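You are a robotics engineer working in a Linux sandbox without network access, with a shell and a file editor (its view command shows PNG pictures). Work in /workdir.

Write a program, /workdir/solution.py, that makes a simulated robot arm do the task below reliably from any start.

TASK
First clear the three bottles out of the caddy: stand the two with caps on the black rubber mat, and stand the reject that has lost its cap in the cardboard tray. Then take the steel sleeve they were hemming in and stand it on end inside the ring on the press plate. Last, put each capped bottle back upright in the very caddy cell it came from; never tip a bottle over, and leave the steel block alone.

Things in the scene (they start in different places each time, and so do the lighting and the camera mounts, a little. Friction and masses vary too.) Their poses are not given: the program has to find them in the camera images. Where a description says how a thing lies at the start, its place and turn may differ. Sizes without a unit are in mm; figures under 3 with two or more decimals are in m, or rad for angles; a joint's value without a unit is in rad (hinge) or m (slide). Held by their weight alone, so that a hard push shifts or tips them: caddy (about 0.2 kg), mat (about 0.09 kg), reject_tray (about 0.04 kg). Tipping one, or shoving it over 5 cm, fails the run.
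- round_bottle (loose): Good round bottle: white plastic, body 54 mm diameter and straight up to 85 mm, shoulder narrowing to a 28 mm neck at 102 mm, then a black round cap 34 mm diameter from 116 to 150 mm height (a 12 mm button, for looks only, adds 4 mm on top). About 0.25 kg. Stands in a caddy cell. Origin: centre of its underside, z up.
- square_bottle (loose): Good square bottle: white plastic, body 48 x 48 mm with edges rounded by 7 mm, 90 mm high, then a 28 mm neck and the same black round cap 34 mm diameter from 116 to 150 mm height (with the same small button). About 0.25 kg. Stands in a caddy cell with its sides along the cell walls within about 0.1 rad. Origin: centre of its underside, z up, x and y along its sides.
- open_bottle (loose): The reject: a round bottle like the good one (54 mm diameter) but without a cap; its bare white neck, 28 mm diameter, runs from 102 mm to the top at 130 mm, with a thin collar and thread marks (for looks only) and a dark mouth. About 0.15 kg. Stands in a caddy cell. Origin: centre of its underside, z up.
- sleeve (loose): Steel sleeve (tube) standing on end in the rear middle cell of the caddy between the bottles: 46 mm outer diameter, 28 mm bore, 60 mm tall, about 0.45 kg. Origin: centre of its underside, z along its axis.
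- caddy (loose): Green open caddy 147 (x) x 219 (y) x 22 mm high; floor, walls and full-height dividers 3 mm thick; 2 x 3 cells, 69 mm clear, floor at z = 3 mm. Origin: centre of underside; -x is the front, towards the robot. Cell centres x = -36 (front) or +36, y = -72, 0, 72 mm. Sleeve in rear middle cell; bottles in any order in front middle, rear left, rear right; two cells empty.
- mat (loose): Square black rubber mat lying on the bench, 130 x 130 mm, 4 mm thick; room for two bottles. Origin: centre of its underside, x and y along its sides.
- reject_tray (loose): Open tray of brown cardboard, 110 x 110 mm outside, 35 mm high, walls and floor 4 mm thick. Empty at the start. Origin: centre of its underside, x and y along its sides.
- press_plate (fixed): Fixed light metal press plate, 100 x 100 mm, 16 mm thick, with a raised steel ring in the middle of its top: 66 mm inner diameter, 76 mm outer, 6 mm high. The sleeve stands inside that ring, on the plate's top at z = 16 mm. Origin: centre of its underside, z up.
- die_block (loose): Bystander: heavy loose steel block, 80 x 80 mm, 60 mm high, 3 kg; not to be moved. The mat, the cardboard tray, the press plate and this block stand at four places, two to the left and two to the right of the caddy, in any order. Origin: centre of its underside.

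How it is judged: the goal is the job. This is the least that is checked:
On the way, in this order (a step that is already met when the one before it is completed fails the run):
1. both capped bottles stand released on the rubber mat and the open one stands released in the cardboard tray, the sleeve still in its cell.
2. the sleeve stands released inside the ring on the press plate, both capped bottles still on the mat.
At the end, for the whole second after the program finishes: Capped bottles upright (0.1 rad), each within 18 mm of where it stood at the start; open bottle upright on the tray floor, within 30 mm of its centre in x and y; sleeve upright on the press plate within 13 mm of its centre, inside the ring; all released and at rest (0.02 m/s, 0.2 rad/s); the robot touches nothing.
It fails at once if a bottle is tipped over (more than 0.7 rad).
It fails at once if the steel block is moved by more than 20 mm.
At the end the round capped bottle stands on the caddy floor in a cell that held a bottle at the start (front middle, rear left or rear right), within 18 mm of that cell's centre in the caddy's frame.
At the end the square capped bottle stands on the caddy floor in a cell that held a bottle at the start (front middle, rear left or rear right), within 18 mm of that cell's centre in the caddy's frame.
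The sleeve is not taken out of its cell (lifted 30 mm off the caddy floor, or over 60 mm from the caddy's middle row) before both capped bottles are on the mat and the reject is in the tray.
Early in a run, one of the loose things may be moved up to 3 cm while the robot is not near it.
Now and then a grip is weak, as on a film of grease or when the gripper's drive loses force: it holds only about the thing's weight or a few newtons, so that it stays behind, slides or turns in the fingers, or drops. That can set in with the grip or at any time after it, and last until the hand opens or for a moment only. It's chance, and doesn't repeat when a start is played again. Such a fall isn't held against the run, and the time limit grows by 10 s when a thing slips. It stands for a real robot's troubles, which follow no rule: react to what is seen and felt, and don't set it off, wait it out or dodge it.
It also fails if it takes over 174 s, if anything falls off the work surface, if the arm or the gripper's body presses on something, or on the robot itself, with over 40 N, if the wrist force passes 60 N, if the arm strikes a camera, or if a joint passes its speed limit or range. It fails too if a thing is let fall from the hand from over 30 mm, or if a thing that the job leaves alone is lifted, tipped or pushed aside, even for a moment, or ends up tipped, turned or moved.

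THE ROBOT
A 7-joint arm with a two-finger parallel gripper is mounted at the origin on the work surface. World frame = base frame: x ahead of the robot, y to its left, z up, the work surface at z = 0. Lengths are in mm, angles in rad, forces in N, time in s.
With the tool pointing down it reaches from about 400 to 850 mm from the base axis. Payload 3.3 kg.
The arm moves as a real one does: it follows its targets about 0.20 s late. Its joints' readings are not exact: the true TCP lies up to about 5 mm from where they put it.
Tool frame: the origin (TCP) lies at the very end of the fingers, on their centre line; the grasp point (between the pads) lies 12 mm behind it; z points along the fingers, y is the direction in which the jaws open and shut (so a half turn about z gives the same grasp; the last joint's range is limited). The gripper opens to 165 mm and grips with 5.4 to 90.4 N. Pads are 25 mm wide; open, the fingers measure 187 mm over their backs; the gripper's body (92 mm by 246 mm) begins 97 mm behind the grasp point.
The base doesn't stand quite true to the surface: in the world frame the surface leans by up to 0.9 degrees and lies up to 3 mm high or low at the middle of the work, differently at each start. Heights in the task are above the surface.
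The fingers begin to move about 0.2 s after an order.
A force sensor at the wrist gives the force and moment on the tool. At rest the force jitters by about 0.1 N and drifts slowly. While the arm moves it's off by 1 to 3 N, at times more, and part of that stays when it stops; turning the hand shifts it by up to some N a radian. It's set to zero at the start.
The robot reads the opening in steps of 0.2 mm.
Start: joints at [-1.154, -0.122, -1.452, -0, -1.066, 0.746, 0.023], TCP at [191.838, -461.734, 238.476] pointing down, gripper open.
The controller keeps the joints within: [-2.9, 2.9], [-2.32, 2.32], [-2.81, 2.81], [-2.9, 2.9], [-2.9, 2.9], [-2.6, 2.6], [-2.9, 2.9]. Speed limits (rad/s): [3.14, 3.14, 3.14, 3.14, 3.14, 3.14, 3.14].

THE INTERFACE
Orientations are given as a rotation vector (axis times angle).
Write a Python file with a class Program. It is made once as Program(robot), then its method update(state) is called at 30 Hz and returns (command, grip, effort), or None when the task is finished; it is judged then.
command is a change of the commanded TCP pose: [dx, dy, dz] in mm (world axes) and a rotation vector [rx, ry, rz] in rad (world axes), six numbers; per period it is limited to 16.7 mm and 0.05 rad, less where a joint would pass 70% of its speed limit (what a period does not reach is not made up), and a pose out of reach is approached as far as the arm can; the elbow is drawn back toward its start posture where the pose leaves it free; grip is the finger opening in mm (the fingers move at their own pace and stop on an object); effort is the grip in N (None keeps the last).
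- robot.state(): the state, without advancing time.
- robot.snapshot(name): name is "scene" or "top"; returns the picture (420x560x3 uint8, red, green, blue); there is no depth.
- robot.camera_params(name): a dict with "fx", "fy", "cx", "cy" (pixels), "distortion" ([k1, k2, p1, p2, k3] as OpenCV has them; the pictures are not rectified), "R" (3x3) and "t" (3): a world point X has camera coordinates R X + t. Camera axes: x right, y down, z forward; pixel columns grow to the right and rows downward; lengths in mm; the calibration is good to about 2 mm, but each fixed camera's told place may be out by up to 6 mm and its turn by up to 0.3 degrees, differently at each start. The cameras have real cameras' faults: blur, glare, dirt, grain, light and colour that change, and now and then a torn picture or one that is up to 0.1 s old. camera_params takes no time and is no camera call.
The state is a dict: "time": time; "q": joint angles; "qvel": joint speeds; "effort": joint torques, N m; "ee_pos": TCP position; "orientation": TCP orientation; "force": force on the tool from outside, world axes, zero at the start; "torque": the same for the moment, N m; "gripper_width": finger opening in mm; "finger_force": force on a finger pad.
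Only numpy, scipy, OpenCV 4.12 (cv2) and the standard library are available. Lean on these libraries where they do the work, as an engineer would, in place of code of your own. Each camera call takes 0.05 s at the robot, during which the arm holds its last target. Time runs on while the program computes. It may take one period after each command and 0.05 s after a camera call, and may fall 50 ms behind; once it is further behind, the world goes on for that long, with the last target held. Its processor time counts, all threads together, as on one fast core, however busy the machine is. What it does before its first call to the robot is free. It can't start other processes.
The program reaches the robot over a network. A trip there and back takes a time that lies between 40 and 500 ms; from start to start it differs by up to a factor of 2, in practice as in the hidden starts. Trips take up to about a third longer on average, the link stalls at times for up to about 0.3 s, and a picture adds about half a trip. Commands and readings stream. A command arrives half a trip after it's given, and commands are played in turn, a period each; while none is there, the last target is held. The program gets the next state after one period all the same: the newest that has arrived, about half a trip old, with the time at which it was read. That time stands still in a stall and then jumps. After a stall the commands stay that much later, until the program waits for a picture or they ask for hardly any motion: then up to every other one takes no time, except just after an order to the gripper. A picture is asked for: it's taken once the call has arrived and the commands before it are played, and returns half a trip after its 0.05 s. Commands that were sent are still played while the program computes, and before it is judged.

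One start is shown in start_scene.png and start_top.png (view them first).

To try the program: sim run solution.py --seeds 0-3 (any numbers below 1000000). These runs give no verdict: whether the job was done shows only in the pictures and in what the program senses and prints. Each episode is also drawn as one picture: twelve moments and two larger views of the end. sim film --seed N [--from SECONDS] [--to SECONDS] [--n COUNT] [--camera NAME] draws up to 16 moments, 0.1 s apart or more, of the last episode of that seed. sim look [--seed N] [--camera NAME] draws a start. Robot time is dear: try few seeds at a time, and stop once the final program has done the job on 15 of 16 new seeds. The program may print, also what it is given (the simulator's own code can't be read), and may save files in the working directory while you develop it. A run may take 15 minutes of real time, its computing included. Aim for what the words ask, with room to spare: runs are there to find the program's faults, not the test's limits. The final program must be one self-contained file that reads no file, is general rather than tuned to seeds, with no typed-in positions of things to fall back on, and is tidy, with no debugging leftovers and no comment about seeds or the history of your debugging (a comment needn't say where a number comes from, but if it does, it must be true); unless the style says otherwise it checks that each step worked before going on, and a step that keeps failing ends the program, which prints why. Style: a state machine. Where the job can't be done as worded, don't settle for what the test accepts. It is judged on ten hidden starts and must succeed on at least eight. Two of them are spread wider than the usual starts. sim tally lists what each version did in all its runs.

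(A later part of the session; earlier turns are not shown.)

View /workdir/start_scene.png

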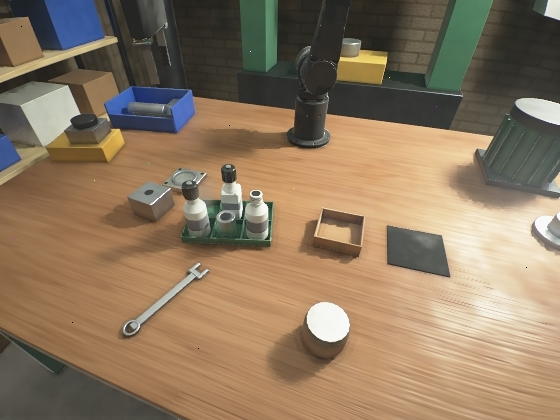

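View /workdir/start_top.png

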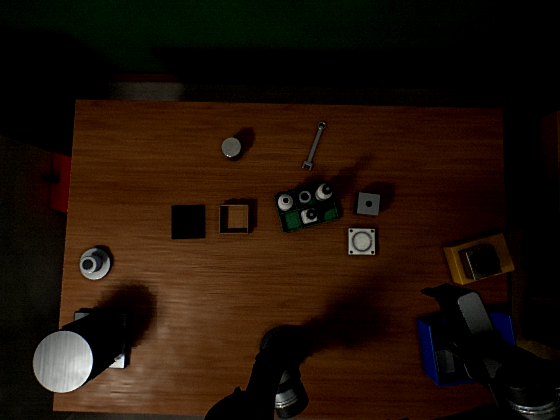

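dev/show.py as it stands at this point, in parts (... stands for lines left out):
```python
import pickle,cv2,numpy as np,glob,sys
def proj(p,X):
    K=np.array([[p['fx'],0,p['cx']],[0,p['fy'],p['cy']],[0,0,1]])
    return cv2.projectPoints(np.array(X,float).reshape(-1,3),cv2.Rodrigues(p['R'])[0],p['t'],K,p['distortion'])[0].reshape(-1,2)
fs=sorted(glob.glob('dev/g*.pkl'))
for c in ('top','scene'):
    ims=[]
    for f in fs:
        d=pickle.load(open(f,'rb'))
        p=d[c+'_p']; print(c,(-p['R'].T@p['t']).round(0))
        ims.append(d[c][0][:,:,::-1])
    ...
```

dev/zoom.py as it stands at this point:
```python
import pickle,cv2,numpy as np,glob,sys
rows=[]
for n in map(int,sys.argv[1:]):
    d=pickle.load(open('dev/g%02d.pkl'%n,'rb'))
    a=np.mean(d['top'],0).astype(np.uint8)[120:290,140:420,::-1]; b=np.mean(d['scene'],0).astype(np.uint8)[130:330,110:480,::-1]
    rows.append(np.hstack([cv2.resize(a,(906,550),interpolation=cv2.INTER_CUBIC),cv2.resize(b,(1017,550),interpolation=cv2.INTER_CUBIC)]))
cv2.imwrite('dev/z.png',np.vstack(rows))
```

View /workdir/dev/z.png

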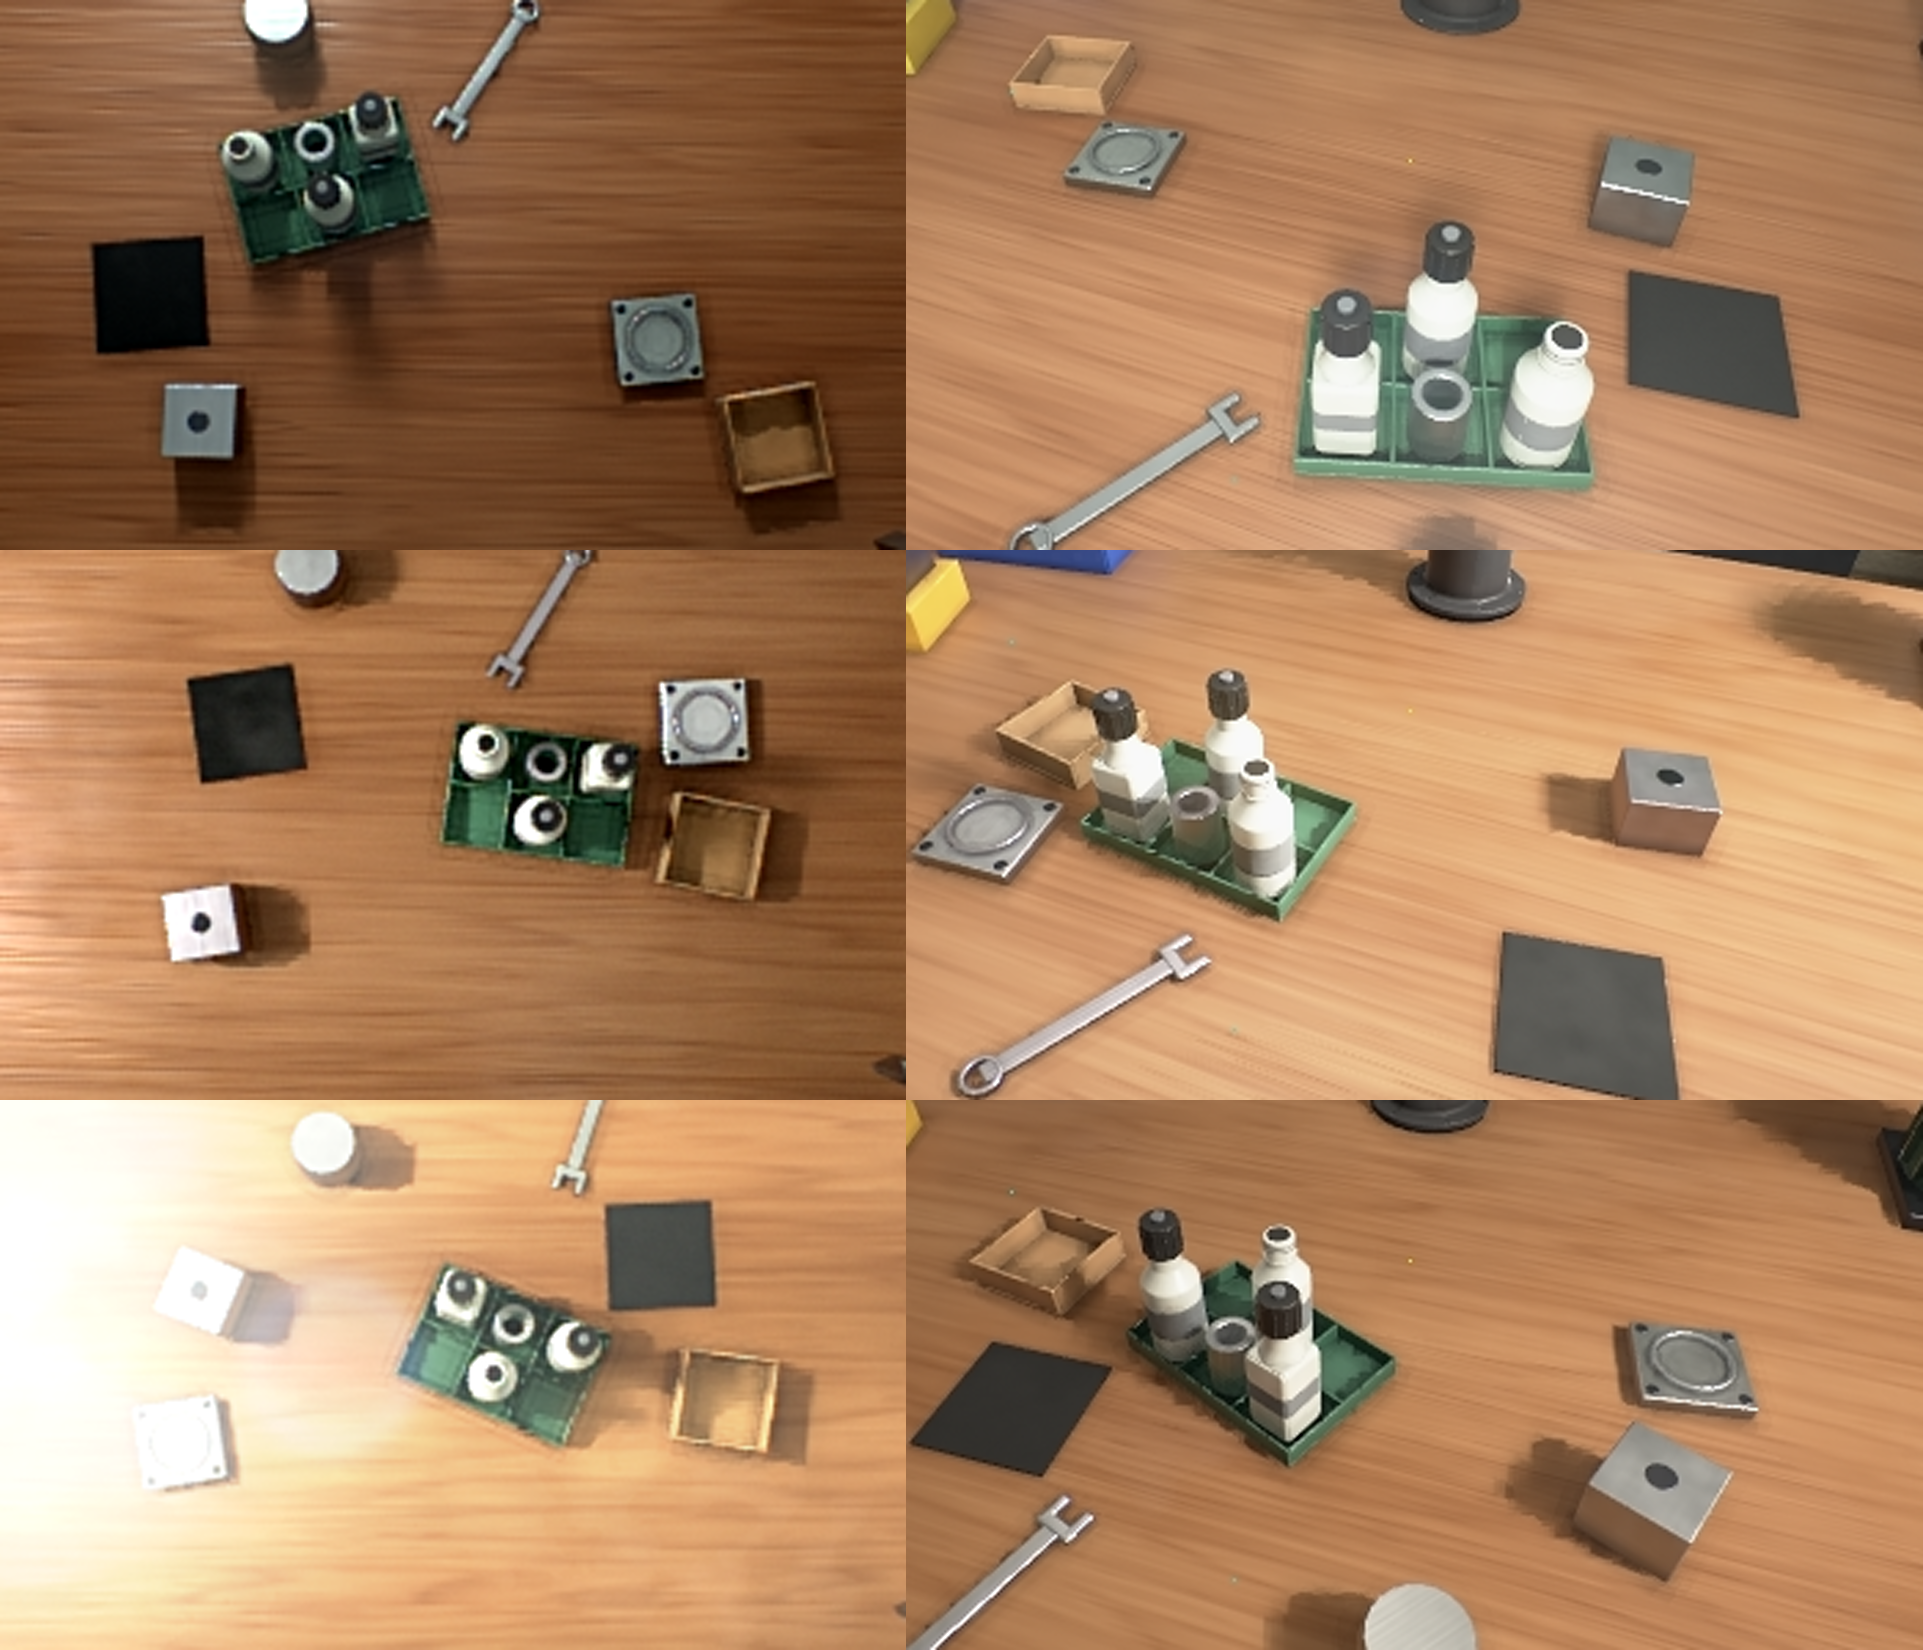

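```bash
cd /workdir; cat > dev/vision.py <<'E'
import itertools
from dataclasses import dataclass, field

import cv2
import numpy as np
from scipy.optimize import least_squares
from scipy.spatial.transform import Rotation

cv2.setNumThreads(1)

# ---------------------------------------------------------------- shapes
# Things are placed in the bench frame: the world frame, leaned and lifted so that z = 0 is the surface.


def rot_z(angle):
    c, s = np.cos(angle), np.sin(angle)
    return np.array([[c, -s, 0], [s, c, 0], [0, 0, 1.0]])


def unit(v):
    return v / np.maximum(np.linalg.norm(v, axis=-1, keepdims=True), 1e-9)


def line(a, b, step=6.0):
    """Edge samples as rows of (point, tangent)."""
    a, b = np.array(a, float), np.array(b, float)
    n = max(2, round(np.linalg.norm(b - a) / step))
    points = a + np.outer((np.arange(n) + 0.5) / n, b - a)
    return np.hstack([points, np.tile(unit(b - a), (n, 1))])


def rectangle(hx, hy, z):
    corners = [(hx, hy, z), (-hx, hy, z), (-hx, -hy, z), (hx, -hy, z)]
    return np.vstack([line(corners[i - 1], corners[i]) for i in range(4)])


def circle(radius, z, step=5.0):
    a = np.linspace(0, 2 * np.pi, round(2 * np.pi * radius / step), endpoint=False)
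    c, s, o = np.cos(a), np.sin(a), np.zeros_like(a)
    return np.column_stack([radius * c, radius * s, o + z, -s, c, o])


def posts(hx, hy, z0, z1):
    return np.vstack([line((x, y, z0), (x, y, z1)) for x in (-hx, hx) for y in (-hy, hy)])


def box(hx, hy, z0, z1, x=0.0, y=0.0):
    return False, np.array([x - hx, y - hy, z0], float), np.array([x + hx, y + hy, z1], float)


def cylinder(radius, z0, z1):
    return True, np.array([-radius, -radius, z0], float), np.array([radius, radius, z1], float)


def walls(hx, hy, thickness, height):
    t = thickness / 2
    return [box(t, hy, 0, height, x=s * (hx - t)) for s in (-1, 1)] + \
           [box(hx, t, 0, height, y=s * (hy - t)) for s in (-1, 1)]


@dataclass
class Shape:
    half: tuple                 # half extents of the footprint
    height: float
    edges: np.ndarray           # edges fixed to the thing
    solids: list                # what hides edges
    flanks: tuple = ()          # (radius, z0, z1, x, y) of upright cylinders, whose outline depends on the view
    round: bool = False


CAP_EDGES = [circle(17, 150, 4), circle(17, 116, 4)]
ROUND_BODY = [cylinder(27, 0, 86), cylinder(21, 86, 93), cylinder(14, 93, 116)]
SHAPES = {
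    "caddy": Shape((73.5, 109.5), 22,
                   np.vstack([rectangle(73.5, 109.5, 22), rectangle(73.5, 109.5, 0), posts(73.5, 109.5, 0, 22)]),
                   walls(73.5, 109.5, 3, 22) + [box(73.5, 109.5, 0, 3), box(1.5, 109.5, 0, 22),
                                                box(73.5, 1.5, 0, 22, y=36), box(73.5, 1.5, 0, 22, y=-36)]),
    "mat": Shape((65, 65), 4, rectangle(65, 65, 3), []),
    "tray": Shape((55, 55), 35,
                  np.vstack([rectangle(55, 55, 35), rectangle(51, 51, 35), rectangle(55, 55, 0),
                             rectangle(51, 51, 4), posts(55, 55, 0, 35)]),
                  walls(55, 55, 4, 35) + [box(55, 55, 0, 4)]),
    "plate": Shape((50, 50), 22, np.vstack([rectangle(50, 50, 16), circle(38, 20, 7), circle(33, 20, 7)]),
                   [box(50, 50, 0, 16)]),
    "block": Shape((40, 40), 60, np.vstack([rectangle(40, 40, 60), rectangle(40, 40, 0), posts(40, 40, 0, 60)]),
                   [box(40, 40, 0, 60)]),
    "sleeve": Shape((23, 23), 60, np.vstack([circle(23, 60, 4), circle(14, 60, 4), circle(23, 0)]),
                    [cylinder(23, 0, 60)], ((23, 0, 60, 0, 0),), True),
    "round": Shape((27, 27), 154, np.vstack(CAP_EDGES + [circle(27, 0)]), ROUND_BODY + [cylinder(17, 116, 150)],
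                   ((27, 0, 85, 0, 0), (17, 116, 150, 0, 0)), True),
    "open": Shape((27, 27), 130, np.vstack([circle(14, 130, 4), circle(10, 130, 4), circle(27, 0)]),
                  ROUND_BODY + [cylinder(14, 116, 130)], ((27, 0, 85, 0, 0), (14, 104, 130, 0, 0)), True),
    "square": Shape((24, 24), 154, np.vstack(CAP_EDGES + [rectangle(23, 23, 90), rectangle(23, 23, 0)]),
                    [box(23, 23, 0, 90), cylinder(14, 90, 116), cylinder(17, 116, 150)],
                    ((17, 116, 150, 0, 0),) + tuple((7, 0, 90, x, y) for x in (-17, 17) for y in (-17, 17))),
}
BOTTLES = ("round", "square", "open")
STATIONS = ("mat", "tray", "plate", "block")
BOTTLE_CELLS = ((-36, 0), (36, 72), (36, -72))
SLEEVE_CELL = (36, 0)


@dataclass
class Thing:
    shape: Shape
    pos: np.ndarray
    yaw: float = 0.0
    lean: np.ndarray = field(default_factory=lambda: np.zeros(2))    # x and y of the thing's z axis

    @property
    def rot(self):
        if not self.lean.any():
            return rot_z(self.yaw)
        return cv2.Rodrigues(np.array([-self.lean[1], self.lean[0], 0.0]))[0] @ rot_z(self.yaw)

    def point(self, x, y, z=0.0):
        return self.pos + self.rot @ (x, y, z)

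    def local(self, points):
        return (points - self.pos) @ self.rot

    def moved(self, dx=0.0, dy=0.0, dyaw=0.0, dz=0.0, lean_x=0.0, lean_y=0.0):
        return Thing(self.shape, self.pos + (dx, dy, dz), self.yaw + dyaw, self.lean + (lean_x, lean_y))

    def distance(self, xy):
        """Signed distance from points to the footprint."""
        p = (np.asarray(xy)[..., :2] - self.pos[:2]) @ rot_z(self.yaw)[:2, :2]
        if self.shape.round:
            return np.linalg.norm(p, axis=-1) - self.shape.half[0]
        d = np.abs(p) - self.shape.half
        return np.linalg.norm(np.maximum(d, 0), axis=-1) + np.minimum(d.max(axis=-1), 0)

    def hides(self, points, eye, grow):
        """Which of the points the thing, grown by a margin, hides from the eye."""
        start = self.local(points)
        ray = self.local(eye) - start + 1e-9
        hidden = np.zeros(len(points), bool)
        for is_round, low, high in self.shape.solids:
            t0, t1 = (low - grow - start) / ray, (high + grow - start) / ray
            enter, leave = np.minimum(t0, t1).max(axis=1), np.maximum(t0, t1).min(axis=1)
            if is_round:
                a, b = (ray[:, :2] ** 2).sum(1), (start[:, :2] * ray[:, :2]).sum(1)
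                root = np.sqrt(np.maximum(b * b - a * ((start[:, :2] ** 2).sum(1) - (high[0] + grow) ** 2), 0))
                enter, leave = np.maximum(enter, (-b - root) / a), np.minimum(leave, (-b + root) / a)
            hidden |= np.maximum(enter, 0) < np.minimum(leave, 1)
        return hidden

    def visible_edges(self, eye, others):
        """The edge samples, in the thing's own frame, that the eye can see."""
        edges = [self.shape.edges]
        towards = self.local(eye)
        side = unit(np.array([-towards[1], towards[0]]))
        steep = np.linalg.norm(towards[:2]) / np.linalg.norm(towards)
        for radius, z0, z1, x, y in self.shape.flanks:
            for offset in (radius * side, -radius * side):
                edges.append(line((*(offset + (x, y)), z0), (*(offset + (x, y)), z1), 4 / max(steep, 0.05)))
        edges = np.vstack(edges)
        points = self.pos + edges[:, :3] @ self.rot.T
        hidden = self.hides(points, eye, -0.4)
        for other in others:
            hidden |= other.hides(points, eye, 2.0)
        return edges[~hidden]


# ---------------------------------------------------------------- vision

class Camera:
    """A pinhole camera in the bench frame, with its latest (undistorted) picture."""

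    def __init__(self, params):
        self.K = np.array([[params["fx"], 0, params["cx"]], [0, params["fy"], params["cy"]], [0, 0, 1]])
        self.distortion = np.array(params["distortion"], float)
        self.told_R = np.array(params["R"], float)
        self.told_eye = -self.told_R.T @ np.array(params["t"], float)
        self.correct(np.zeros(6), np.eye(3), np.zeros(3))

    def correct(self, error, bench_R, bench_t):
        self.R = cv2.Rodrigues(error[:3])[0] @ self.told_R @ bench_R
        self.eye = (self.told_eye + error[3:] - bench_t) @ bench_R

    def project(self, points):
        p = (points - self.eye) @ (self.K @ self.R).T
        return p[..., :2] / p[..., 2:]

    def take(self, frames):
        picture = np.median(frames, axis=0) if len(frames) > 2 else np.mean(frames, axis=0)
        self.picture = cv2.undistort(picture.astype(np.float32), self.K, self.distortion)
        self.tone = cv2.GaussianBlur(np.sqrt(np.maximum(self.picture, 0) + 12), (0, 0), 0.6)
        self.edge_field = edge_field(self.tone)

    def outline(self, thing, edges):
        """Pixels and unit normals of a thing's edge samples."""
        rot = thing.rot
        points = thing.pos + edges[:, :3] @ rot.T
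        pixels = self.project(points)
        along = unit(self.project(points + edges[:, 3:] @ rot.T) - pixels)
        return pixels, along[:, ::-1] * (1, -1)

    def plan_view(self, image, height):
        """The image as it lies on the level plane at that height, on the grid PLAN_X by PLAN_Y."""
        grid = np.array([[0, PLAN_STEP, PLAN_X[0] - self.eye[0]],
                         [PLAN_STEP, 0, PLAN_Y[0] - self.eye[1]],
                         [0, 0, height - self.eye[2]]])
        return cv2.warpPerspective(image, self.K @ self.R @ grid, (len(PLAN_Y), len(PLAN_X)),
                                   flags=cv2.INTER_LINEAR | cv2.WARP_INVERSE_MAP, borderMode=cv2.BORDER_REPLICATE)


PLAN_STEP = 3.0
PLAN_X, PLAN_Y = np.arange(120, 960, PLAN_STEP), np.arange(-690, 691, PLAN_STEP)
PLAN_XY = np.stack(np.meshgrid(PLAN_X, PLAN_Y, indexing="ij"), axis=-1)
PLAN_RADIUS = np.linalg.norm(PLAN_XY, axis=-1)


def edge_field(tone):
    """Per pixel (cos 2a, sin 2a) of the gradient's direction a, scaled from 0 (no edge) to 1 (clear edge)."""
    gx, gy = cv2.Scharr(tone, cv2.CV_32F, 1, 0), cv2.Scharr(tone, cv2.CV_32F, 0, 1)
    total = np.ones((1, 3), np.float32)
    xx, yy, xy = (cv2.transform(product, total) for product in (gx * gx, gy * gy, gx * gy))
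    energy = xx + yy
    h, w = energy.shape
    grain = np.median(energy[h // 4:3 * h // 4:3, w // 4:3 * w // 4:3])
    scale = energy + 0.5 * cv2.blur(energy, (7, 7)) + 4 * grain + 1
    return cv2.merge([(xx - yy) / scale, 2 * xy / scale])


def sample(image, pixels):
    return cv2.remap(image, pixels.astype(np.float32), None, cv2.INTER_LINEAR)


def edge_support(camera, thing, edges, shifts):
    """How well the picture bears out each edge sample (columns) for each shift of the thing (rows)."""
    pixels, n = camera.outline(thing, edges)
    points = thing.pos + edges[:, :3] @ thing.rot.T
    found = sample(camera.edge_field, camera.project(points + shifts[:, None]))
    return np.maximum(found[..., 0] * (n[:, 0] ** 2 - n[:, 1] ** 2) + found[..., 1] * 2 * n[:, 0] * n[:, 1], -0.2)


def score(cameras, thing, others):
    """Mean edge support of a thing where it is, from about 0 (not there) to 0.7."""
    total, count = 0.0, 0
    for camera in cameras:
        edges = thing.visible_edges(camera.eye, others)
        if len(edges):
            total += edge_support(camera, thing, edges, np.zeros((1, 3))).sum()
            count += len(edges)
    return total / max(count, 25)


def search(cameras, thing, others, reach, turn=0.0, step=2.0):
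    """The best supported pose within a level reach and a turn of the given one."""
    span = np.arange(-(reach // step), reach // step + 1) * step
    shifts = np.array([(x, y, 0) for x in span for y in span if np.hypot(x, y) <= reach + 0.1])
    turn_step = step / np.hypot(*thing.shape.half) * 1.5
    turns = [0.0] if thing.shape.round else np.arange(-(turn // turn_step), turn // turn_step + 1) * turn_step
    support = np.zeros((len(turns), len(shifts)))
    for camera in cameras:
        edges = thing.visible_edges(camera.eye, others)
        if len(edges):
            support += [edge_support(camera, thing.moved(dyaw=t), edges, shifts).sum(axis=1) for t in turns]
    i, j = np.unravel_index(support.argmax(), support.shape)
    return thing.moved(*shifts[j, :2], turns[i]) if support.any() else thing


def match_edges(camera, thing, others, window):
    """Pair visible edge samples with the picture's edges near them: (samples, pixels, normals, weights)."""
    edges = thing.visible_edges(camera.eye, others)
    if not len(edges):
        return edges, np.zeros((0, 2)), np.zeros((0, 2)), np.zeros(0)
    pixels, normals = camera.outline(thing, edges)
    offsets = np.arange(-window - 0.5, window + 0.6, 0.25)
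    profile = sample(camera.tone, pixels[:, None] + offsets[:, None] * normals[:, None])
    slope = np.linalg.norm(profile[:, 4:] - profile[:, :-4], axis=2)
    offsets = offsets[2:-2]
    weight = (slope / np.maximum(slope.max(axis=1, keepdims=True), 1e-6)) ** 8
    pixels = pixels + ((weight @ offsets) / np.maximum(weight.sum(axis=1), 1e-6))[:, None] * normals
    found = sample(camera.edge_field, pixels[None])[0]
    support = found[:, 0] * (normals[:, 0] ** 2 - normals[:, 1] ** 2) + found[:, 1] * 2 * normals.prod(axis=1)
    interior = (slope.argmax(axis=1) > 0) & (slope.argmax(axis=1) < len(offsets) - 1)
    return edges, pixels, normals, np.maximum(support, 0) * interior


def edge_errors(camera, thing, matches):
    edges, pixels, normals, weights = matches
    return ((camera.project(thing.pos + edges[:, :3] @ thing.rot.T) - pixels) * normals).sum(axis=1) * weights


def refine(cameras, thing, others, spread=(10, 10, 0.2)):
    """Least-squares pose from the edges; `spread` is the doubt in each argument of Thing.moved that is fitted."""
    spread = np.array(spread, float)
    x = np.zeros(len(spread))
    for window in (2.0, 1.5, 1.25):
        matches = [match_edges(camera, thing.moved(*x * spread), others, window) for camera in cameras]

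        def errors(x):
            moved = thing.moved(*x * spread)
            return np.concatenate([edge_errors(c, moved, m) for c, m in zip(cameras, matches)] + [0.3 * x])

        x = least_squares(errors, x, loss="soft_l1", f_scale=0.3, max_nfev=4).x
    return thing.moved(*x * spread)


def outline_map(cameras, hx, hy, height, yaws):
    """For each yaw and place on the plan, how clearly a level rectangle's four sides show there."""
    maps = np.zeros((len(yaws),) + PLAN_RADIUS.shape, np.float32)
    for camera in cameras:
        found = cv2.GaussianBlur(edge_field(camera.plan_view(camera.tone, height)), (0, 0), 0.8)
        for k, yaw in enumerate(yaws):
            across = found[..., 1] * np.float32(np.sin(2 * yaw)) - found[..., 0] * np.float32(np.cos(2 * yaw))
            sides = []
            for sign, angle, out, half in ((1, yaw, hx, hy), (-1, yaw + np.pi / 2, hy, hx)):
                c, s = np.cos(angle) / PLAN_STEP, np.sin(angle) / PLAN_STEP
                r = int(half / PLAN_STEP)
                kernel = np.zeros((2 * r + 1, 2 * r + 1), np.float32)
                for along in np.linspace(-0.9, 0.9, 10) * half:
                    kernel[r + round(-s * along), r + round(c * along)] += 0.1
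                side = np.sqrt(np.maximum(cv2.filter2D(sign * across, -1, kernel), 0))
                sides += [np.roll(side, (round(d * c), round(d * s)), axis=(0, 1)) for d in (-out, out)]
            maps[k] += sum(sides) / 4
    return maps / len(cameras)


class Vision:
    """Knows where the cameras, the bench and the things are."""

    def __init__(self, camera_params):
        self.cameras = {name: Camera(params) for name, params in camera_params.items()}
        self.things = {}
        self.set_rig(np.zeros(15))

    def set_rig(self, rig):
        """`rig` is each camera's error in turn and place, then the bench's lean and height."""
        self.rig = rig
        self.bench_R = cv2.Rodrigues(np.array([rig[12], rig[13], 0.0]))[0]
        self.bench_t = WORK_MIDDLE - self.bench_R @ WORK_MIDDLE + (0, 0, rig[14])
        for i, camera in enumerate(self.cameras.values()):
            camera.correct(rig[6 * i:6 * i + 6], self.bench_R, self.bench_t)

    def others(self, name):
        return [thing for key, thing in self.things.items() if key != name]

    def adjust(self, poses):
        """Fit the rig and all things together; `poses(camera, name)` is where that camera last saw a thing."""
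        names = list(self.things)
        start = [self.things[name] for name in names]
        matches = [[match_edges(camera, poses(camera, name), self.others(name), 1.5) for name in names]
                   for camera in self.cameras.values()]

        def placed(x):
            self.set_rig(x[:15] * RIG_DOUBT)
            return [thing.moved(*d * (10, 10, 0.2)) for thing, d in zip(start, x[15:].reshape(-1, 3))]

        def errors(x):
            things = placed(x)
            return np.concatenate([edge_errors(camera, thing, m) for camera, row in zip(self.cameras.values(), matches)
                                   for thing, m in zip(things, row)] + [x[:15], 0.1 * x[15:]])

        def soft_edges(z):
            root = np.sqrt(1 + z / 0.1)
            rho = np.array([0.2 * (root - 1), 1 / root, -5 / root ** 3])
            priors = slice(-len(x0), None)
            rho[0, priors], rho[1, priors], rho[2, priors] = z[priors], 1, 0
            return rho

        x0 = np.concatenate([self.rig / RIG_DOUBT, np.zeros(3 * len(names))])
        self.things.update(zip(names, placed(least_squares(errors, x0, loss=soft_edges, max_nfev=6).x)))

    def find_caddy(self):
        """Find the caddy by its colour, and make the two cameras agree on it."""
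        cameras = list(self.cameras.values())
        shape = SHAPES["caddy"]
        green = 0
        for camera in cameras:
            r, g, b = cv2.split(cv2.blur(camera.plan_view(camera.picture, 12), (3, 3)))
            green = green + np.clip(10 * (g - np.maximum(r, b)) / (g + 15), 0, 1)
        yaws = np.arange(-1.2, 1.21, 0.06)
        r = 48
        offsets = PLAN_XY[:2 * r + 1, :2 * r + 1] - PLAN_XY[r, r]
        fits = np.array([cv2.filter2D(green, -1, np.float32(Thing(shape, np.zeros(3), yaw).distance(offsets) < 2))
                         for yaw in yaws]) * WORK_AREA
        k, i, j = np.unravel_index(fits.argmax(), fits.shape)
        caddy = self.things["caddy"] = Thing(shape, np.array([PLAN_X[i], PLAN_Y[j], 0]), yaws[k])
        seen = {camera: refine([camera], search([camera], caddy, [], 22, 0.2), []) for camera in cameras}
        self.adjust(lambda camera, name: seen[camera])

    def find_contents(self):
        """Find the sleeve and tell which bottle stands in which cell."""
        cameras = list(self.cameras.values())
        caddy = self.things["caddy"]

        def in_cell(name, cell):
            return Thing(SHAPES[name], caddy.point(*cell, 3), caddy.yaw)

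        sleeve = in_cell("sleeve", SLEEVE_CELL)
        fits = {}
        for name, cell in itertools.product(BOTTLES, BOTTLE_CELLS):
            others = [caddy, sleeve] + [in_cell("round", c) for c in BOTTLE_CELLS if c != cell]
            bottle = refine(cameras, search(cameras, in_cell(name, cell), others, 12, 0.1), others)
            capped = self.cap_darkness(bottle)
            fits[name, cell] = bottle, score(cameras, bottle, others) + (-capped if name == "open" else capped) / 2
        self.fits = fits
        cells = max(itertools.permutations(BOTTLE_CELLS), key=lambda cs: sum(fits[f][1] for f in zip(BOTTLES, cs)))
        self.things.update({name: fits[name, cell][0] for name, cell in zip(BOTTLES, cells)})
        others = self.others("sleeve")
        self.things["sleeve"] = refine(cameras, search(cameras, sleeve, others, 14), others)
        return dict(zip(BOTTLES, cells))

    def cap_darkness(self, bottle):
        """How much darker than its shoulder a bottle is where a cap would be, from 0 to 1."""
        camera = self.cameras["scene"]
        front = unit((camera.eye - bottle.pos) * (1, 1, 0))
        points = np.array([bottle.point(0, 0, z) + radius * front for radius, z in ((17, 122), (20, 93))])
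        cap, shoulder = sample(cv2.blur(camera.picture, (3, 3)), camera.project(points)[None])[0].mean(axis=1)
        return np.clip(1 - cap / (shoulder + 1), 0, 1)

    def find_stations(self):
        """Find the mat, the tray, the plate and the block by their square tops."""
        cameras = list(self.cameras.values())
        known = list(self.things.values())
        yaws = np.linspace(-np.pi / 4, np.pi / 4, 15, endpoint=False)
        clear = self.things["caddy"].distance(PLAN_XY)
        candidates = []
        for name, half, top in (("mat", 65, 4), ("tray", 53, 35), ("plate", 50, 16), ("block", 40, 60)):
            maps = outline_map(cameras, half, half, top, yaws)
            best = maps.max(axis=0) * (WORK_AREA & (clear > half - 10))
            options = []
            for _ in range(4):
                i, j = np.unravel_index(best.argmax(), best.shape)
                thing = Thing(SHAPES[name], np.array([PLAN_X[i], PLAN_Y[j], 0]), yaws[maps[:, i, j].argmax()])
                thing = search(cameras, thing, known, 6, 0.1)
                options.append((thing, score(cameras, thing, known) + best[i, j]))
                best[max(i - 15, 0):i + 16, max(j - 15, 0):j + 16] = 0
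            candidates.append(options)
        self.cands = candidates

        def merit(choice):
            overlaps = sum(a.distance(b.pos) < 30 for (a, _), (b, _) in itertools.combinations(choice, 2))
            return sum(value for _, value in choice) - 10 * overlaps

        for name, (thing, _) in zip(STATIONS, max(itertools.product(*candidates), key=merit)):
            self.things[name] = refine(cameras, thing, known)

    def survey(self):
        self.things = {}
        self.set_rig(np.zeros(15))
        self.find_caddy()
        cells = self.find_contents()
        self.adjust(lambda camera, name: self.things[name])
        self.find_stations()
        for _ in range(2):
            self.adjust(lambda camera, name: self.things[name])
        return cells


WORK_MIDDLE = np.array([550.0, 0, 0])
WORK_AREA = (PLAN_RADIUS > 330) & (PLAN_RADIUS < 880) & (PLAN_XY[..., 0] > 220) & (np.abs(PLAN_XY[..., 1]) < 600)
RIG_DOUBT = np.array(2 * (3 * [0.0025] + 3 * [3.0]) + [0.008, 0.008, 1.8])
E
cat > dev/tv.py <<'E'
import sys,pickle,time,glob,os; sys.path[:0]=['dev','.']
import importlib
M=importlib.import_module(os.environ.get('M','vision')); globals().update(vars(M))
np.set_printoptions(precision=1,suppress=True,linewidth=200)
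def overlay(v,k=3):
    out=[]
    for n,c in v.cameras.items():
        x0,x1,y0,y1=(120,440,125,290) if n=='top' else (90,490,125,330)
        im=c.picture[y0:y1,x0:x1,::-1]; im=(255*(im.clip(0)/max(np.percentile(im,99.5),1)).clip(0,1)**.8).astype(np.uint8)
        s=k*165/(y1-y0); im=cv2.resize(im,None,fx=s,fy=s,interpolation=cv2.INTER_CUBIC)
        for name,t in v.things.items():
            e=t.visible_edges(c.eye,v.others(name))
            if len(e)==0: continue
            p,_=c.outline(t,e)
            for q in ((p-(x0,y0)+.5)*s-.5): cv2.circle(im,tuple(np.round(q).astype(int)),1,{'round':(0,0,255),'square':(255,0,0),'open':(255,0,255)}.get(name,(0,255,255)),-1)
            cv2.putText(im,name,tuple(((p.min(0)-(x0,y0))*s).astype(int)),0,.5,(255,255,0))
        out.append(im[:k*165])
    return np.hstack(out)
if __name__!='tv':
  ims=[]
  for n in (map(int,sys.argv[1:]) if len(sys.argv)>1 else range(len(glob.glob('dev/g*.pkl')))):
    d=pickle.load(open('dev/g%02d.pkl'%n,'rb'))
    t0=time.process_time()
    v=Vision({c:d[c+'_p'] for c in('scene','top')})
    for c in v.cameras: v.cameras[c].take(d[c][:3])
    cells=v.survey()
    print(n,'t %.2f'%(time.process_time()-t0),'rig',v.rig/RIG_DOUBT)
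    if hasattr(v,'cands'):
      print('   cand',[[round(float(s),2) for _,s in o][:2] for o in v.cands])
      print('   fits',[[round(float(v.fits[b,c][1]),2) for c in BOTTLE_CELLS] for b in BOTTLES])
    s=''
    for name,t in v.things.items():
        a,b=[refine([c],t,v.others(name)) for c in v.cameras.values()]
        s+=' %s %.2f/%.2f %s'%(name,*[score([c],t,v.others(name)) for c in v.cameras.values()],(a.pos-b.pos)[:2])
    print('  ',s)
    ims.append(overlay(v))
  for i in range(0,len(ims),4): cv2.imwrite('dev/o%d.png'%(i//4),np.vstack(ims[i:i+4]))
E
export OMP_NUM_THREADS=1 OPENBLAS_NUM_THREADS=1; python3 dev/tv.py
```

```text
0 t 12.99 rig [-0.4  0.4  0.3 -0.3  0.7  1.5 -0.5 -0.6 -0.8  0.3 -0.7  0.7  0.3  1.5 -1.3]
   cand [[1.52, 0.78], [1.07, 0.89], [1.14, 0.8], [1.28, 0.7]]
   fits [[0.77, 0.28, 0.68], [0.68, 0.28, 0.7], [-0.01, 0.42, 0.29]]
    caddy 0.55/0.47 [-1.7  1.8] round 0.62/0.43 [-0.7 -1.5] square 0.53/0.44 [ 1.2 -1. ] open 0.61/0.40 [0.  1.3] sleeve 0.65/0.68 [ 0.7 -0.8] mat 0.78/0.81 [ 1.2 -0.5] tray 0.52/0.40 [-0.9 -2.9] plate 0.44/0.49 [ 2.8 -3.4] block 0.55/0.56 [-0.4  0.9]
1 t 10.63 rig [ 0.3  0.1 -0.7  0.5  0.4 -0.6  0.4 -0.1  0.2 -0.5 -0.4  0.5  1.4  0.1  0.1]
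   cand [[1.58, 0.9], [1.19, 0.8], [1.11, 0.88], [1.1, 0.68]]
   fits [[0.25, 0.79, 0.86], [0.19, 0.77, 0.69], [0.44, -0.01, -0.03]]
    caddy 0.47/0.54 [-1.7  0.2] round 0.43/0.56 [-2.9 -1.9] square 0.36/0.47 [-1.3 -0.9] open 0.45/0.30 [-3.1 -0.3] sleeve 0.53/0.70 [ 0.6 -1.1] mat 0.74/0.80 [1.3 0.1] tray 0.49/0.45 [-1.   2.5] plate 0.43/0.52 [1.5 2.3] block 0.44/0.51 [ 1.3 -1.3]
2 t 10.18 rig [-0.2  0.2 -0.7  0.7  0.1  0.7  0.7  0.2  0.4 -0.7 -0.1 -0.5  1.3  0.1 -0.1]
   cand [[1.6, 0.88], [1.18, 0.82], [1.25, 0.7], [1.25, 0.58]]
   fits [[0.22, 0.82, 0.85], [0.23, 0.69, 0.8], [0.4, 0.41, 0.24]]
    caddy 0.64/0.51 [1.3 0.3] round 0.50/0.59 [-1.5  0.3] square 0.42/0.54 [ 1.4 -0.8] open 0.54/0.41 [-5.8 -0.6] sleeve 0.64/0.68 [-1.2 -0.5] mat 0.77/0.79 [-0.   1.2] tray 0.59/0.45 [-0.1 -0.3] plate 0.52/0.58 [-0.3  0.3] block 0.56/0.49 [-1.2 -0.3]
3 t 9.05 rig [ 0.6 -0.5 -0.6 -0.   0.2 -0.6 -0.2 -0.   0.7  0.  -0.2  1.1  0.2  1.5 -0.3]
   cand [[1.41, 0.82], [1.09, 0.84], [1.09, 0.86], [1.27, 0.63]]
   fits [[0.91, 0.88, 0.3], [0.8, 0.76, 0.27], [-0.01, 0.06, 0.39]]
    caddy 0.59/0.56 [ 0.4 -0.7] round 0.45/0.63 [-1.   1.5] square 0.49/0.47 [-0.5  0. ] open 0.53/0.47 [ 0.4 -2.4] sleeve 0.53/0.71 [ 0.5 -0.7] mat 0.79/0.81 [-0.9  0.1] tray 0.62/0.40 [-1.  -2.2] plate 0.39/0.54 [ 0.7 -4.8] block 0.56/0.47 [-0.5  0.2]
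4 t 10.22 rig [-0.8 -0.  -0.1  0.1 -0.3  1.  -0.   0.3  0.3 -0.1  0.3  0.2  0.2 -0.9 -0.7]
   cand [[1.6, 0.77], [1.03, 0.73], [1.26, 0.77], [1.28, 0.7]]
   fits [[0.87, 0.28, 0.72], [0.78, 0.35, 0.74], [-0.04, 0.44, -0.06]]
    caddy 0.58/0.51 [0.9 0.5] round 0.52/0.60 [-2.4  1.9] square 0.40/0.42 [-0.9 -1.3] open 0.54/0.37 [-1.2  0.3] sleeve 0.48/0.71 [-0. -0.] mat 0.80/0.80 [-0.2  0.1] tray 0.51/0.46 [ 0.3 -0.8] plate 0.46/0.53 [0.2 0.4] block 0.54/0.54 [ 0.9 -1.2]
5 t 11.78 rig [ 0.  -0.6 -1.  -0.1  0.3 -0.4 -0.2 -0.1  0.9  0.1 -0.3  1.2  1.1  0.2 -0.5]
   cand [[1.48, 0.82], [1.12, 0.63], [1.08, 0.87], [1.14, 0.78]]
   fits [[0.85, 0.78, 0.28], [0.74, 0.77, 0.26], [-0.06, 0.32, 0.47]]
    caddy 0.48/0.52 [ 0.4 -0. ] round 0.49/0.55 [-1.2 -0.8] square 0.43/0.52 [-0.5  1.1] open 0.57/0.44 [ 0.2 -0.4] sleeve 0.70/0.67 [ 0.1 -1.2] mat 0.71/0.81 [ 2.6 -0.5] tray 0.42/0.46 [-1.   1.7] plate 0.36/0.58 [1.8 0.9] block 0.42/0.46 [-0.8 -0.4]
6 t 10.85 rig [ 0.3 -0.  -0.5  0.2  0.3 -0.3  0.   0.1  0.2 -0.2 -0.3  1.  -0.   0.7 -0.4]
   cand [[1.49, 0.79], [1.15, 0.9], [1.2, 0.68], [1.29, 0.57]]
   fits [[0.41, 0.94, 0.79], [0.28, 0.79, 0.77], [0.22, -0.01, -0.04]]
    caddy 0.53/0.51 [-0.2 -1.1] round 0.55/0.63 [-2.5 -0.9] square 0.40/0.42 [-0.  -2.8] open 0.41/0.36 [-2.4 -1.6] sleeve 0.59/0.71 [ 1.  -0.4] mat 0.71/0.80 [1.9 0.2] tray 0.46/0.53 [-0.6  0.5] plate 0.51/0.51 [-0.4  1.1] block 0.57/0.52 [-0.2  0.5]
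7 t 10.75 rig [ 0.3  1.   0.4  0.4 -0.5 -0.6  0.6  0.2 -0.8 -0.4  0.5  0.3  1.3 -0.7  0.2]
   cand [[1.45, 0.82], [1.16, 0.84], [1.21, 0.7], [1.22, 0.6]]
   fits [[0.95, 0.5, 0.8], [0.83, 0.42, 0.76], [-0.08, 0.29, -0.12]]
    caddy 0.57/0.57 [-1.1 -0.3] round 0.55/0.65 [-0.6  0.5] square 0.38/0.39 [ 1. -1.] open 0.58/0.43 [2.8 0.5] sleeve 0.56/0.72 [ 0.5 -0.2] mat 0.77/0.80 [ 0.1 -0.3] tray 0.51/0.51 [-0.8 -0.2] plate 0.49/0.59 [0.8 0.7] block 0.50/0.59 [0.4 0.5]
8 t 11.09 rig [-0.3 -0.6 -0.1 -0.4 -0.2  0.7 -0.3  0.2  0.6  0.4  0.2 -0.5 -0.8 -0.  -0.1]
   cand [[1.49, 0.86], [1.18, 0.82], [1.18, 0.86], [1.28, 0.63]]
   fits [[0.91, 0.45, 0.84], [0.77, 0.38, 0.83], [-0.07, 0.34, -0.1]]
    caddy 0.53/0.35 [-0.2 -0.3] round 0.52/0.61 [-3.6  0.7] square 0.45/0.49 [-0.1 -0.1] open 0.50/0.43 [-2.5 -0.6] sleeve 0.44/0.73 [ 0.6 -0.1] mat 0.78/0.76 [1.2 0.9] tray 0.49/0.41 [-2.3  2.2] plate 0.45/0.57 [1.1 0.7] block 0.52/0.57 [-0.9 -0.3]
9 t 10.81 rig [ 0.5 -0.1 -0.2  0.6  0.2  0.3  0.7 -0.2  0.2 -0.6 -0.2 -0.  -0.1  0.8 -0.2]
   cand [[1.54, 0.78], [1.21, 0.83], [1.12, 0.79], [1.27, 0.59]]
   fits [[0.19, 0.92, 0.9], [0.18, 0.81, 0.78], [0.34, 0.33, 0.04]]
    caddy 0.55/0.46 [0.5 0.3] round 0.60/0.64 [-1.2 -0.1] square 0.45/0.48 [-1.2  0.5] open 0.46/0.34 [-1.3 -0.6] sleeve 0.63/0.67 [-0.2 -0.3] mat 0.79/0.79 [ 0.2 -0.1] tray 0.52/0.55 [-0.1  0.8] plate 0.53/0.34 [-0.1  0.1] block 0.58/0.50 [-0. -1.]
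10 t 10.59 rig [ 0.1  0.5  0.2 -0.4 -0.1 -0.1 -0.4 -0.1 -0.5  0.4  0.1  1.   0.9  0.9 -0.5]
   cand [[1.54, 1.01], [1.22, 0.77], [1.14, 0.9], [1.25, 0.59]]
   fits [[0.97, 0.28, 0.84], [0.86, 0.2, 0.86], [-0.07, 0.36, 0.05]]
    caddy 0.54/0.53 [0.  0.8] round 0.61/0.55 [-2.   0.4] square 0.50/0.46 [ 1.1 -2.1] open 0.60/0.43 [0.6 0.3] sleeve 0.58/0.71 [-0.2  0. ] mat 0.78/0.81 [ 0.3 -0. ] tray 0.57/0.47 [-0.9  1.4] plate 0.44/0.47 [ 1.3 -0.3] block 0.54/0.56 [-1.8 -0.9]
11 t 10.45 rig [-0.2 -0.8  0.  -0.5 -0.1  0.4 -0.3 -0.1  0.6  0.5  0.1  0.5 -1.  -0.6 -0.5]
   cand [[1.61, 0.77], [1.13, 0.76], [1.0, 0.66], [1.05, 0.61]]
   fits [[0.4, 0.87, 0.87], [0.3, 0.83, 0.72], [0.46, -0.13, 0.06]]
    caddy 0.49/0.56 [-1.3  1. ] round 0.56/0.57 [-0.8 -0.2] square 0.44/0.49 [-0.   0.4] open 0.54/0.39 [-2.5 -0.8] sleeve 0.64/0.64 [-0.3 -0.8] mat 0.78/0.81 [0.4 0. ] tray 0.51/0.51 [ 0.6 -0.9] plate 0.54/0.26 [0.3 0.1] block 0.60/0.31 [-0.2  0.4]
```

View /workdir/dev/o0.png

```bash
cd /workdir; export OMP_NUM_THREADS=1 OPENBLAS_NUM_THREADS=1; python3 -m cProfile -s cumtime dev/tv.py 0 1 2 3| grep -E "vision.py|least_sq|filter2D|remap|undist|median" | head -40
```

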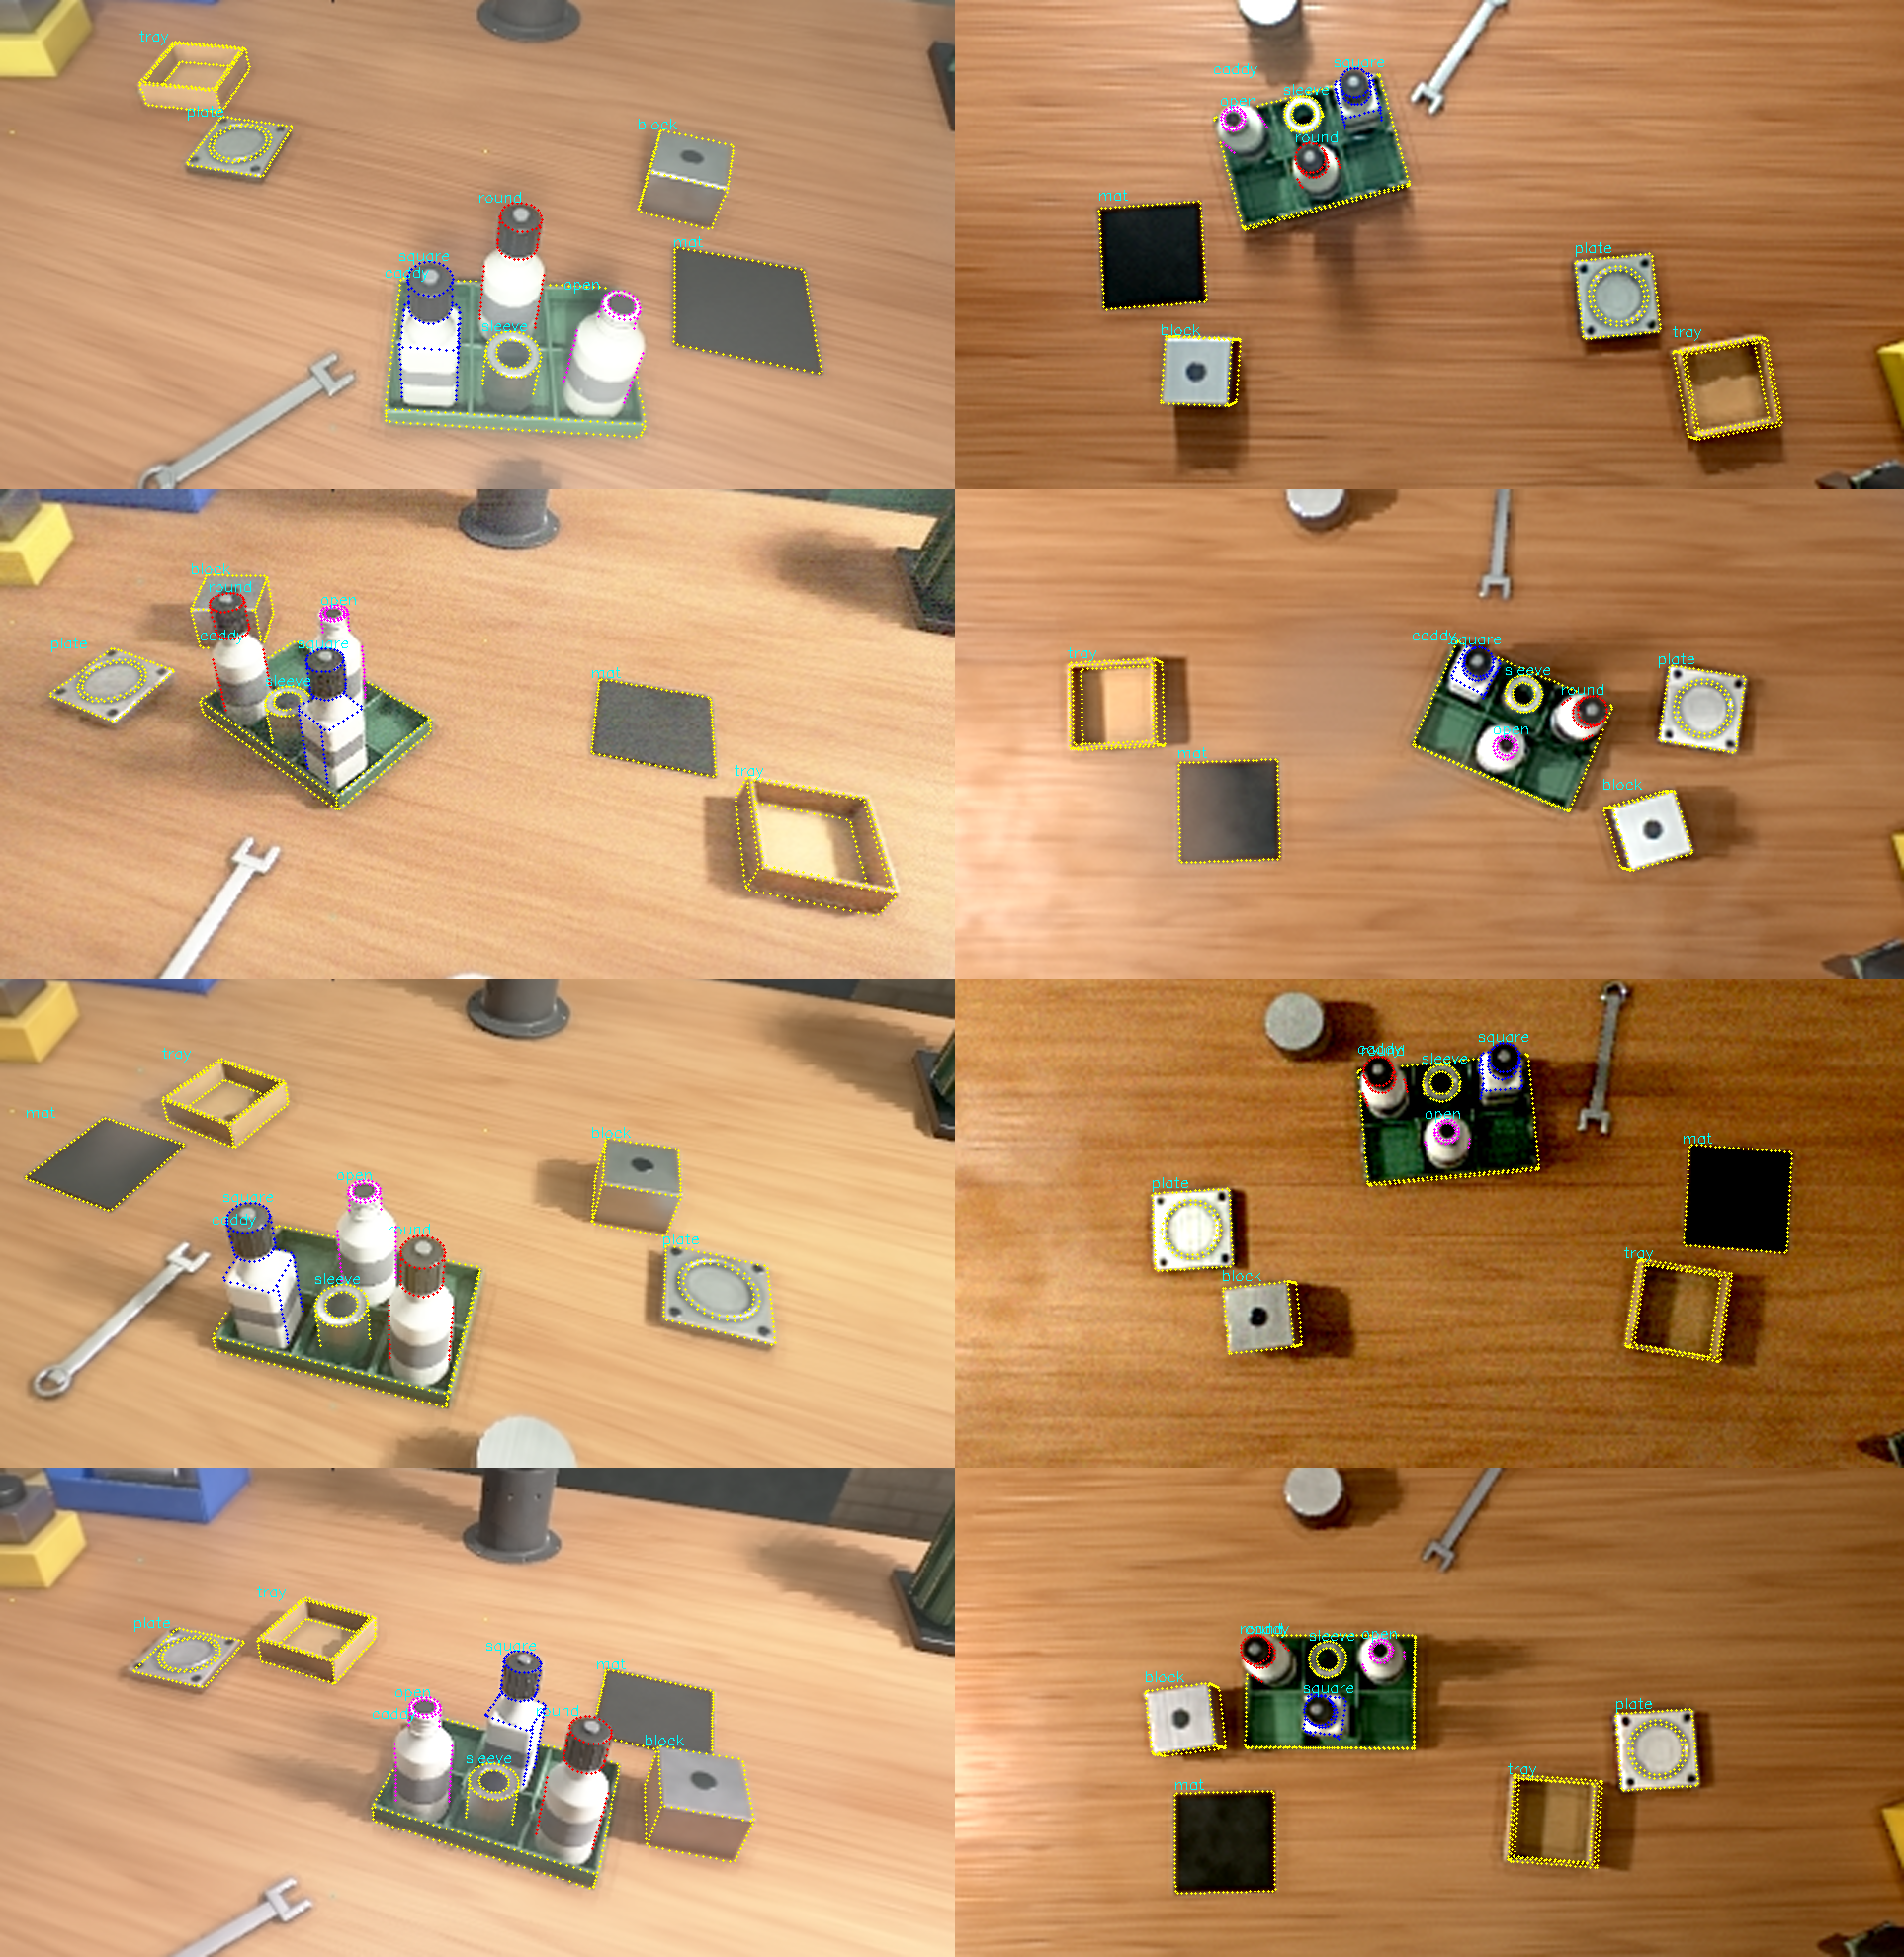

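```text
        4    0.003    0.001   41.042   10.260 vision.py:442(survey)
     1124   32.302    0.029   32.302    0.029 {filter2D}
        4    0.008    0.002   30.471    7.618 vision.py:415(find_stations)
       16    0.750    0.047   29.233    1.827 vision.py:302(outline_map)
        4    0.640    0.160    6.570    1.642 vision.py:367(find_caddy)
      424    0.023    0.000    3.730    0.009 least_squares.py:266(least_squares)
       16    0.002    0.000    2.712    0.169 vision.py:341(adjust)
      136    0.011    0.000    2.661    0.020 vision.py:287(refine)
     9265    0.020    0.000    2.399    0.000 least_squares.py:262(__call__)
     1328    0.099    0.000    2.357    0.002 vision.py:148(visible_edges)
     2982    0.071    0.000    1.958    0.001 vision.py:352(errors)
     8848    0.883    0.000    1.911    0.000 vision.py:133(hides)
    50617    0.499    0.000    1.627    0.000 vision.py:282(edge_errors)
      768    0.087    0.000    1.612    0.002 vision.py:264(match_edges)
        4    0.001    0.000    1.446    0.362 vision.py:385(find_contents)
      112    0.038    0.000    1.363    0.012 vision.py:249(search)
        1    0.002    0.002    1.009    1.009 vision.py:1(<module>)
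     1176    0.325    0.000    0.974    0.001 vision.py:230(edge_support)
    55861    0.889    0.000    0.889    0.000 vision.py:181(project)
    74345    0.068    0.000    0.665    0.000 vision.py:110(rot)
     2998    0.099    0.000    0.579    0.000 vision.py:348(placed)
        8    0.032    0.004    0.526    0.066 vision.py:185(take)
      172    0.002    0.000    0.521    0.003 vision.py:238(score)
     6283    0.071    0.000    0.421    0.000 vision.py:294(errors)
     3006    0.055    0.000    0.401    0.000 vision.py:330(set_rig)
    80657    0.247    0.000    0.397    0.000 vision.py:15(rot_z)
     6312    0.133    0.000    0.354    0.000 vision.py:125(distance)
       40    0.179    0.004    0.332    0.008 vision.py:214(edge_field)
    19024    0.085    0.000    0.255    0.000 vision.py:119(local)
     3564    0.053    0.000    0.241    0.000 vision.py:24(line)
     6020    0.070    0.000    0.240    0.000 vision.py:177(correct)
       48    0.001    0.000    0.240    0.005 _function_base_impl.py:3936(median)
       48    0.002    0.000    0.221    0.005 _function_base_impl.py:4025(_median)
     2748    0.007    0.000    0.195    0.000 vision.py:226(sample)
     2016    0.049    0.000    0.168    0.000 vision.py:191(outline)
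     2748    0.166    0.000    0.166    0.000 {remap}
     1024    0.002    0.000    0.139    0.000 vision.py:435(merit)
     7168    0.004    0.000    0.131    0.000 vision.py:436(<genexpr>)
    28993    0.107    0.000    0.119    0.000 vision.py:122(moved)
     6944    0.036    0.000    0.116    0.000 vision.py:20(unit)
```

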